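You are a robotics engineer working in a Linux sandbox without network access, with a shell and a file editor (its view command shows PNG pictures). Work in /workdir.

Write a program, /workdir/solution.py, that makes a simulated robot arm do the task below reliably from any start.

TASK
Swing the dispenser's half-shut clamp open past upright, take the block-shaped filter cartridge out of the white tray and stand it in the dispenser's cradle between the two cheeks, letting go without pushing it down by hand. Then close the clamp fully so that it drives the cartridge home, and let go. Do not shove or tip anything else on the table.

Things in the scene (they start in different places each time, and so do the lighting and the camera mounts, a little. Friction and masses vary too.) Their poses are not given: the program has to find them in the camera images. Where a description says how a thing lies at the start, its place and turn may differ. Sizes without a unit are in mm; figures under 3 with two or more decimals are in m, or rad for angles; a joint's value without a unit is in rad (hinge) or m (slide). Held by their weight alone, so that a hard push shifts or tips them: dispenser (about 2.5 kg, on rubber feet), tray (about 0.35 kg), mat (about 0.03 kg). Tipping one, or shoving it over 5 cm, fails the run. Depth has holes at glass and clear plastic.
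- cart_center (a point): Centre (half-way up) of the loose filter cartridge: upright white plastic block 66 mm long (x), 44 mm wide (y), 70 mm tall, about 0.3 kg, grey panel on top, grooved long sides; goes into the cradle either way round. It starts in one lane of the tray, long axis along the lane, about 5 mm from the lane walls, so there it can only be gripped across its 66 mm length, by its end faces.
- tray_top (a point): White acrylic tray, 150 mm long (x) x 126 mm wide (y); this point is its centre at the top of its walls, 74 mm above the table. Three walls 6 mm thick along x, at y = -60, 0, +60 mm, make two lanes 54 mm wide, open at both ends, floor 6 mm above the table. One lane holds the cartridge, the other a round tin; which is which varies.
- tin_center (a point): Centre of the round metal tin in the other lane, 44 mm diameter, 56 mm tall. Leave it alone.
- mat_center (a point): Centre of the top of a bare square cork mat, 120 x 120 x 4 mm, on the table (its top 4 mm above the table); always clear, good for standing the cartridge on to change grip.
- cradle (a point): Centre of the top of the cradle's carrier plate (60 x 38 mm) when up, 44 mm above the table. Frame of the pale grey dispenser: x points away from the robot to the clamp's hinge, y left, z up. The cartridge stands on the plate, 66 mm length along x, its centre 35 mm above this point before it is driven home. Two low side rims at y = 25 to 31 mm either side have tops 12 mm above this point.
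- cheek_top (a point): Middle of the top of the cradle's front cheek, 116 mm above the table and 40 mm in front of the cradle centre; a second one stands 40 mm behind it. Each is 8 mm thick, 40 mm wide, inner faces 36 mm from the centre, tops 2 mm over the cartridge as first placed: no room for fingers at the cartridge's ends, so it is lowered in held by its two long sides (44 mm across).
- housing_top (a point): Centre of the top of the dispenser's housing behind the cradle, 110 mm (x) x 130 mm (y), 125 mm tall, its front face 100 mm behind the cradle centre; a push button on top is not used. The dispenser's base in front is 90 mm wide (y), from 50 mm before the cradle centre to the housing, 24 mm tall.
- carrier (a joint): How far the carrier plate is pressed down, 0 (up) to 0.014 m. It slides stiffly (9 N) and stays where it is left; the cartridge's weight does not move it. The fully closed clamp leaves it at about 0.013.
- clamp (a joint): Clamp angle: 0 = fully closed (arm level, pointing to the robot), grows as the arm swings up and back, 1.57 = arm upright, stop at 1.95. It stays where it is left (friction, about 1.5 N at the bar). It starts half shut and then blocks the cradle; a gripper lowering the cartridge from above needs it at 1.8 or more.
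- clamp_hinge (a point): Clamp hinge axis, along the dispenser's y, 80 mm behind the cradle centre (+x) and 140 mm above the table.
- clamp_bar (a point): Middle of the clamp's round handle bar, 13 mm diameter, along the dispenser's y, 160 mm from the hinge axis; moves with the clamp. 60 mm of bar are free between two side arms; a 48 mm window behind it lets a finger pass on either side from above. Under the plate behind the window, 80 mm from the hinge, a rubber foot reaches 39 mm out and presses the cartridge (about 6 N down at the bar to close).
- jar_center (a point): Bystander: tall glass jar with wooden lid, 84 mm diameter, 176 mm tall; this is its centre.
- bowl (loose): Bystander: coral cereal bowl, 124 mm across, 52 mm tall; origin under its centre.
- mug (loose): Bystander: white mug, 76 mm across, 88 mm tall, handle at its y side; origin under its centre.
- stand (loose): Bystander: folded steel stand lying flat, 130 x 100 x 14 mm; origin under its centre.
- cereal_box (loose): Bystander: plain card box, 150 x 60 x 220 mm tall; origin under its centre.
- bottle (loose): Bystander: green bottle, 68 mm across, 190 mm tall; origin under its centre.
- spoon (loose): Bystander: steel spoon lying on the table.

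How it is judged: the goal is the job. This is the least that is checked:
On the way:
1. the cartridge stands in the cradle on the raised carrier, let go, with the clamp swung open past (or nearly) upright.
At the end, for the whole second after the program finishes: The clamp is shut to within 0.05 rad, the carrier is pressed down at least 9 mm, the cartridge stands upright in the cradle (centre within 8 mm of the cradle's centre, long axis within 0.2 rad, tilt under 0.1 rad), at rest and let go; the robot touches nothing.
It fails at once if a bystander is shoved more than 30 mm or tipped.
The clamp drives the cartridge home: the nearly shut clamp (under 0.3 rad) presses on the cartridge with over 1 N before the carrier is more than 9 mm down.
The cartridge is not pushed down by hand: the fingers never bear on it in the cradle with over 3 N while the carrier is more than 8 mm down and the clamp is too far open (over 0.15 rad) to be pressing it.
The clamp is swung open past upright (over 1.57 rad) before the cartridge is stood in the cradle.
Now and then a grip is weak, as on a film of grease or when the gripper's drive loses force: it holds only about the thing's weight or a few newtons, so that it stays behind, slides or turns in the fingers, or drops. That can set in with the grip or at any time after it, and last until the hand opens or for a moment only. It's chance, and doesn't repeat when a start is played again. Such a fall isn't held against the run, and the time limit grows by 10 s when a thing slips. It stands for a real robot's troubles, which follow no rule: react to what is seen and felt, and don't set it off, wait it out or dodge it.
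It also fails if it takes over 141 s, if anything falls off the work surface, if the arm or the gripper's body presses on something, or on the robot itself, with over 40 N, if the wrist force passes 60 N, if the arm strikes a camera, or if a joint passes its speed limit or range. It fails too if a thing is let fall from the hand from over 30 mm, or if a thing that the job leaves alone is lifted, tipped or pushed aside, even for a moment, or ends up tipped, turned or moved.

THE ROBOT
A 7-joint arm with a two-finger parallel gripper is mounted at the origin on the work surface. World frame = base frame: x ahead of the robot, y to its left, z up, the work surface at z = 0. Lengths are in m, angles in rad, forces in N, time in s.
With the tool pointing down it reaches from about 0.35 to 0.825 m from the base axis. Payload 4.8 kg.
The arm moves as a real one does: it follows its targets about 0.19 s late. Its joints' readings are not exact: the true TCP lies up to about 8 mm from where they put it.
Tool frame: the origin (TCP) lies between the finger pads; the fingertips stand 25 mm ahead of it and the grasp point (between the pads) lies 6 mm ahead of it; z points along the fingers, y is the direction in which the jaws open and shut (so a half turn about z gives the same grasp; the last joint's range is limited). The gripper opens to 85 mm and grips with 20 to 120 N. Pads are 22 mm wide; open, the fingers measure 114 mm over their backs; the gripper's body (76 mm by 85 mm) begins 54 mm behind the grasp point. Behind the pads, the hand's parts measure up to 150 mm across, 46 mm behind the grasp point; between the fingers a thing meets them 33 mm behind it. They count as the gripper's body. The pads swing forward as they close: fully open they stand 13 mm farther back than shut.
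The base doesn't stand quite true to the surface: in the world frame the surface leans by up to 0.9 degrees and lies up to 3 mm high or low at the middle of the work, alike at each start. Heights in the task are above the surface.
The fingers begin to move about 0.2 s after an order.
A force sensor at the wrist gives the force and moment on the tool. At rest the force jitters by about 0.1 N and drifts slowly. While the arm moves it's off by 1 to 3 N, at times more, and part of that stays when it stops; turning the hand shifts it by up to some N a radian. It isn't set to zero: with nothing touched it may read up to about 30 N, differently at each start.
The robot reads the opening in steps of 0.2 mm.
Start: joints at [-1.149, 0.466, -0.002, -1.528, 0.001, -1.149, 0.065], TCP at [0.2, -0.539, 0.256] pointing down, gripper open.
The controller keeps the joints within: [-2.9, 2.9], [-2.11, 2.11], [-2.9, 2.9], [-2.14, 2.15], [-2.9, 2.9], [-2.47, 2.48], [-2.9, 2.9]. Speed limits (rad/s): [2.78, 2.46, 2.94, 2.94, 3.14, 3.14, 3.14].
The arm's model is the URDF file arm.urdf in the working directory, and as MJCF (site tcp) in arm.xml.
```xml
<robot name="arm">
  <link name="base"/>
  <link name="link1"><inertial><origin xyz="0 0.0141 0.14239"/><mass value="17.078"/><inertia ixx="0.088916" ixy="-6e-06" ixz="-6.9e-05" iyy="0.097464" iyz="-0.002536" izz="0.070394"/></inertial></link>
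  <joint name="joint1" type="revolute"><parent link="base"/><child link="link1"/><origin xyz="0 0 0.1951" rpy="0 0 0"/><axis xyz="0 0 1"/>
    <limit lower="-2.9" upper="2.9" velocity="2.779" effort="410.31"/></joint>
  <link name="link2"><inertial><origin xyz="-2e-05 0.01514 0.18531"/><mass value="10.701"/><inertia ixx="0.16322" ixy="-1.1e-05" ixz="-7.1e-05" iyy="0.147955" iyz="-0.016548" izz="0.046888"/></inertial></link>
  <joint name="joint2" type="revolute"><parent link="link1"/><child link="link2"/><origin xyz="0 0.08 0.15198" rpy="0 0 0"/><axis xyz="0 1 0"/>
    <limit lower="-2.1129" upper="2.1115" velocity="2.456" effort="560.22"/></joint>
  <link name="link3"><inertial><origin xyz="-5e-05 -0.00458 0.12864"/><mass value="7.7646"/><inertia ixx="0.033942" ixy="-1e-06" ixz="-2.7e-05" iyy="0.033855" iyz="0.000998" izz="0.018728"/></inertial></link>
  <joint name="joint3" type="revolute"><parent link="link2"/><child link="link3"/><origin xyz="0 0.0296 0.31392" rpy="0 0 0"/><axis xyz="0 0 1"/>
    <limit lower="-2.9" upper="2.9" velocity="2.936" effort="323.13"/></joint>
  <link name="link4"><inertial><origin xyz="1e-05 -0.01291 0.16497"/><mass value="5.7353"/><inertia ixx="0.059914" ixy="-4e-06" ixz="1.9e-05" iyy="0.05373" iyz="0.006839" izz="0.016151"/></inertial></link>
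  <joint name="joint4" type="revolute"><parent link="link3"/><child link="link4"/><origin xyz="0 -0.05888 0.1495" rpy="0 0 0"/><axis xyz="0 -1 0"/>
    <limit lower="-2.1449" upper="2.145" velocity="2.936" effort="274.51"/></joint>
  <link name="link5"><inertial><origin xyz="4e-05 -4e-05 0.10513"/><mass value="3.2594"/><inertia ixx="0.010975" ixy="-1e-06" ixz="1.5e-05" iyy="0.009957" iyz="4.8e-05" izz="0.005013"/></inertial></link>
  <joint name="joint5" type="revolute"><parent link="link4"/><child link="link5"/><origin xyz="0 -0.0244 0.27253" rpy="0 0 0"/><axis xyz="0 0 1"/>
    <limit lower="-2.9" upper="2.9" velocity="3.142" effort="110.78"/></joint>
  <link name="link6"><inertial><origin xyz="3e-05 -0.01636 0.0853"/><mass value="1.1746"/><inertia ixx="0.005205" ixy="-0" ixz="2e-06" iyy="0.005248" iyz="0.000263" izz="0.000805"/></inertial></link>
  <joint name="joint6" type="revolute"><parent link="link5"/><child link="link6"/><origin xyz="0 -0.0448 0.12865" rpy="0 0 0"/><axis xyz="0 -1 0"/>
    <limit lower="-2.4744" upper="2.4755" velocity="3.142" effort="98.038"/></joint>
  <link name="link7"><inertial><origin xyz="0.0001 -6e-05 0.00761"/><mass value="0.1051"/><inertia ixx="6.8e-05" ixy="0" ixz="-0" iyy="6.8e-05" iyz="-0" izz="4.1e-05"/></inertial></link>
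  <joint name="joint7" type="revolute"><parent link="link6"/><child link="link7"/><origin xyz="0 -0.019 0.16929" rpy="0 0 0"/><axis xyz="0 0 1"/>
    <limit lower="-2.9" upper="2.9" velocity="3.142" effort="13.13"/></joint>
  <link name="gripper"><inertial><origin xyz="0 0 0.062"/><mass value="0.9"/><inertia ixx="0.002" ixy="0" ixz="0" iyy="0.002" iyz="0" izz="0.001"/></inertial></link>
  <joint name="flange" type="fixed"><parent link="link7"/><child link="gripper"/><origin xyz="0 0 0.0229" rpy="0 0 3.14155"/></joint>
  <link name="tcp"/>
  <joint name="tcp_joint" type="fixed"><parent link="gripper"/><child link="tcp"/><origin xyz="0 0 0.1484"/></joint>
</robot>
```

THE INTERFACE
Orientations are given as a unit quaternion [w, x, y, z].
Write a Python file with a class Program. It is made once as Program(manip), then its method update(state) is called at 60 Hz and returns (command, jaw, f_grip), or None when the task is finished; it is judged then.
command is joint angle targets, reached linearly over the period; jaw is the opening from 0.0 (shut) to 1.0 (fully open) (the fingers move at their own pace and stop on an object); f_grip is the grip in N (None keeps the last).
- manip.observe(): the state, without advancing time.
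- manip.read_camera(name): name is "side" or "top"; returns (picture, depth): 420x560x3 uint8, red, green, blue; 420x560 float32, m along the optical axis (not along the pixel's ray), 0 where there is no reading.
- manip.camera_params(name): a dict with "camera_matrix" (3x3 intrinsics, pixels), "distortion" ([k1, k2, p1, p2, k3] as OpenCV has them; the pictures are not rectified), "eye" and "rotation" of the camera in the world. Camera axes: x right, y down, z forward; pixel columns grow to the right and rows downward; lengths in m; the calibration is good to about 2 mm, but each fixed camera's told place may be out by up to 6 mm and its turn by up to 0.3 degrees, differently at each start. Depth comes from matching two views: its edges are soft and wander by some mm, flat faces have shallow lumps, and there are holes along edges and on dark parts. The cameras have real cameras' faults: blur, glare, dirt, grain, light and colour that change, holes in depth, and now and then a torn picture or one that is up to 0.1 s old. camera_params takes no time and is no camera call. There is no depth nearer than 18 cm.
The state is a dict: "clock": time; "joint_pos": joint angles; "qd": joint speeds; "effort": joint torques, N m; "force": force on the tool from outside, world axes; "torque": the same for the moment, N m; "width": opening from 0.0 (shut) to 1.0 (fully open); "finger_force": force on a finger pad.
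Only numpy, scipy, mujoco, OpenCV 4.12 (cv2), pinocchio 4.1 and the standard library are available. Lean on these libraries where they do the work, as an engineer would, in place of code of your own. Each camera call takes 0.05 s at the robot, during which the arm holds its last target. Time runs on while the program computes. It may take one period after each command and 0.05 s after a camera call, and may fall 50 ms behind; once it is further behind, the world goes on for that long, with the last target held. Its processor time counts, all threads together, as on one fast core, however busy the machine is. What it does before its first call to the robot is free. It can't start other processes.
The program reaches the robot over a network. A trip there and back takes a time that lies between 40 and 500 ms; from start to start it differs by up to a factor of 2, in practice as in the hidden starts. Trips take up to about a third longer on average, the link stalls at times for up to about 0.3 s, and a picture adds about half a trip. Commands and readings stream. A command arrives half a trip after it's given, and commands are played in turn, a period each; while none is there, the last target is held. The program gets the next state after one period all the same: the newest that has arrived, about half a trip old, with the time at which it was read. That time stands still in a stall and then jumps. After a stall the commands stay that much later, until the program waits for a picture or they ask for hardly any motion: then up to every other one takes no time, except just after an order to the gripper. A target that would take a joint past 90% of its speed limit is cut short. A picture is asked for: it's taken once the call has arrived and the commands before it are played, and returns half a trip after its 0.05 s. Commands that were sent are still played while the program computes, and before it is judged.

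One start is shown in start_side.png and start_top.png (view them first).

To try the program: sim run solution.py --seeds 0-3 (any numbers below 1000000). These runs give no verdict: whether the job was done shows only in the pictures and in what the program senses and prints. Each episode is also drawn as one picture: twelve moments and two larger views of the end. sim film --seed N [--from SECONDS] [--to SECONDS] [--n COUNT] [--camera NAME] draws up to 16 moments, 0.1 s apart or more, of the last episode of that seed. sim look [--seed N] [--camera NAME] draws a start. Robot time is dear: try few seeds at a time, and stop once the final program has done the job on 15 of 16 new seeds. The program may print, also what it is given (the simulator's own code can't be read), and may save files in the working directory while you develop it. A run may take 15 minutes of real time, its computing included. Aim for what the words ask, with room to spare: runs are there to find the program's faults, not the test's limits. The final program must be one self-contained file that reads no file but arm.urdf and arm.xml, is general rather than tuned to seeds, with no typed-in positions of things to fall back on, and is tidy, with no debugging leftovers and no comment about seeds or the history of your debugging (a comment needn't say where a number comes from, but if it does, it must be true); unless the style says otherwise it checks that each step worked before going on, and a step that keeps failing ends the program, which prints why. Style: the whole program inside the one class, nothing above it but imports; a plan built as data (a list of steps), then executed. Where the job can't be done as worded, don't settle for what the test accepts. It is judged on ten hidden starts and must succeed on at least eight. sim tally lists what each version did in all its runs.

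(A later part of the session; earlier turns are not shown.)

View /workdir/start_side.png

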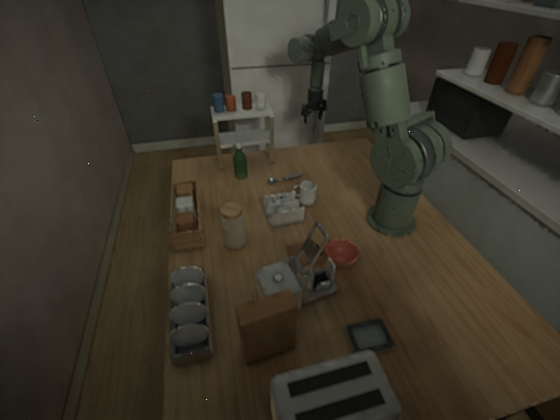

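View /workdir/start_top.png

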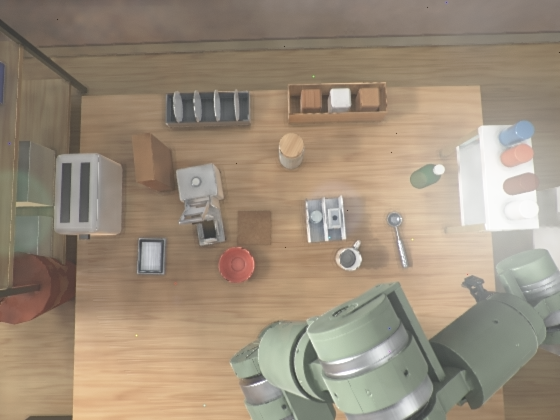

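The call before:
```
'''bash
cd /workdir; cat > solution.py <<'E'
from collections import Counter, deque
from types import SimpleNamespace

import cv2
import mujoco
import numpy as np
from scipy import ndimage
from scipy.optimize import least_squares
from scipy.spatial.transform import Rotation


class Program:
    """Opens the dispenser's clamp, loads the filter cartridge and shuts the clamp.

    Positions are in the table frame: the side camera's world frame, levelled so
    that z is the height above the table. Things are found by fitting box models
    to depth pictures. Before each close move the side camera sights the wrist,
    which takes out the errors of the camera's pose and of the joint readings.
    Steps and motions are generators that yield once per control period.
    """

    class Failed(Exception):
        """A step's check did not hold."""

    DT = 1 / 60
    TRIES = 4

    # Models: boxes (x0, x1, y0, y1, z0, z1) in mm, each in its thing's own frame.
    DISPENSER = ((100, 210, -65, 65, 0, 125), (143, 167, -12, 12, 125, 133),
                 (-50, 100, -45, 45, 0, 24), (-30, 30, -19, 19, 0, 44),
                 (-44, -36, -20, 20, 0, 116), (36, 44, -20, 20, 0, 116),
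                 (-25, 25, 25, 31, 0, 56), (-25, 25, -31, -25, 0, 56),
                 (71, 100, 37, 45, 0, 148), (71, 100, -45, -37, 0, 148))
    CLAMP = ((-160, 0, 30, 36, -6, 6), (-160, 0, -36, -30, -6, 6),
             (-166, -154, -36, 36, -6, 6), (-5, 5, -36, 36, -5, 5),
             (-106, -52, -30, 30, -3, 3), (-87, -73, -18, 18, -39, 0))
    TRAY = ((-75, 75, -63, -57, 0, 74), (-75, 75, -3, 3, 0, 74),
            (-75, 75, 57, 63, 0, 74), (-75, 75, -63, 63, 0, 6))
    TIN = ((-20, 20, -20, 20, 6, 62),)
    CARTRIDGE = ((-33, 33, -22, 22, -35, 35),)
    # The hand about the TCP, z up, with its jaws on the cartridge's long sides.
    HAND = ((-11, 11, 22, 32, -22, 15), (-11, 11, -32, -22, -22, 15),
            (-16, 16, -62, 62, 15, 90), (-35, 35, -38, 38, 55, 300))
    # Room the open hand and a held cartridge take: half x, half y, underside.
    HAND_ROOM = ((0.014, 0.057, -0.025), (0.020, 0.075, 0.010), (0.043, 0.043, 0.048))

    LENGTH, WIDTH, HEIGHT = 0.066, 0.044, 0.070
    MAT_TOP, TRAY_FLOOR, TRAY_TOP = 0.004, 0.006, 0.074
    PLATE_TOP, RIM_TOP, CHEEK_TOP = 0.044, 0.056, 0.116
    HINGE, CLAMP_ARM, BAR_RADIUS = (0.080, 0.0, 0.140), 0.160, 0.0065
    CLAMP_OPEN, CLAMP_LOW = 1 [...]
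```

View /workdir/pics/a.png

```text
Traceback (most recent call last):
  File "/workdir/dev/off.py", line 18, in <module>
    t=time.process_time(); p=mk(d); t=time.process_time()-t; Program.fit=f0
                             ~~^^^
  File "/workdir/dev/off.py", line 10, in mk
    p=Program(M(d)); p.state=d['st']; p.q=d['st']['joint_pos']; list(p.survey()); return p
                                                                ~~~~^^^^^^^^^^^^
  File "/workdir/solution.py", line 154, in survey
    self.find_tray(top, heights)
    ~~~~~~~~~~~~~~^^^^^^^^^^^^^^
  File "/workdir/solution.py", line 730, in find_tray
    self.require(found.support > 0.6 and abs(top - self.TRAY_FLOOR - self.HEIGHT) < 0.007,
    ~~~~~~~~~~~~^^^^^^^^^^^^^^^^^^^^^^^^^^^^^^^^^^^^^^^^^^^^^^^^^^^^^^^^^^^^^^^^^^^^^^^^^^
  File "/workdir/solution.py", line 130, in require
    raise self.Failed(why)
solution.Program.Failed: the cartridge is not seen in the tray
```

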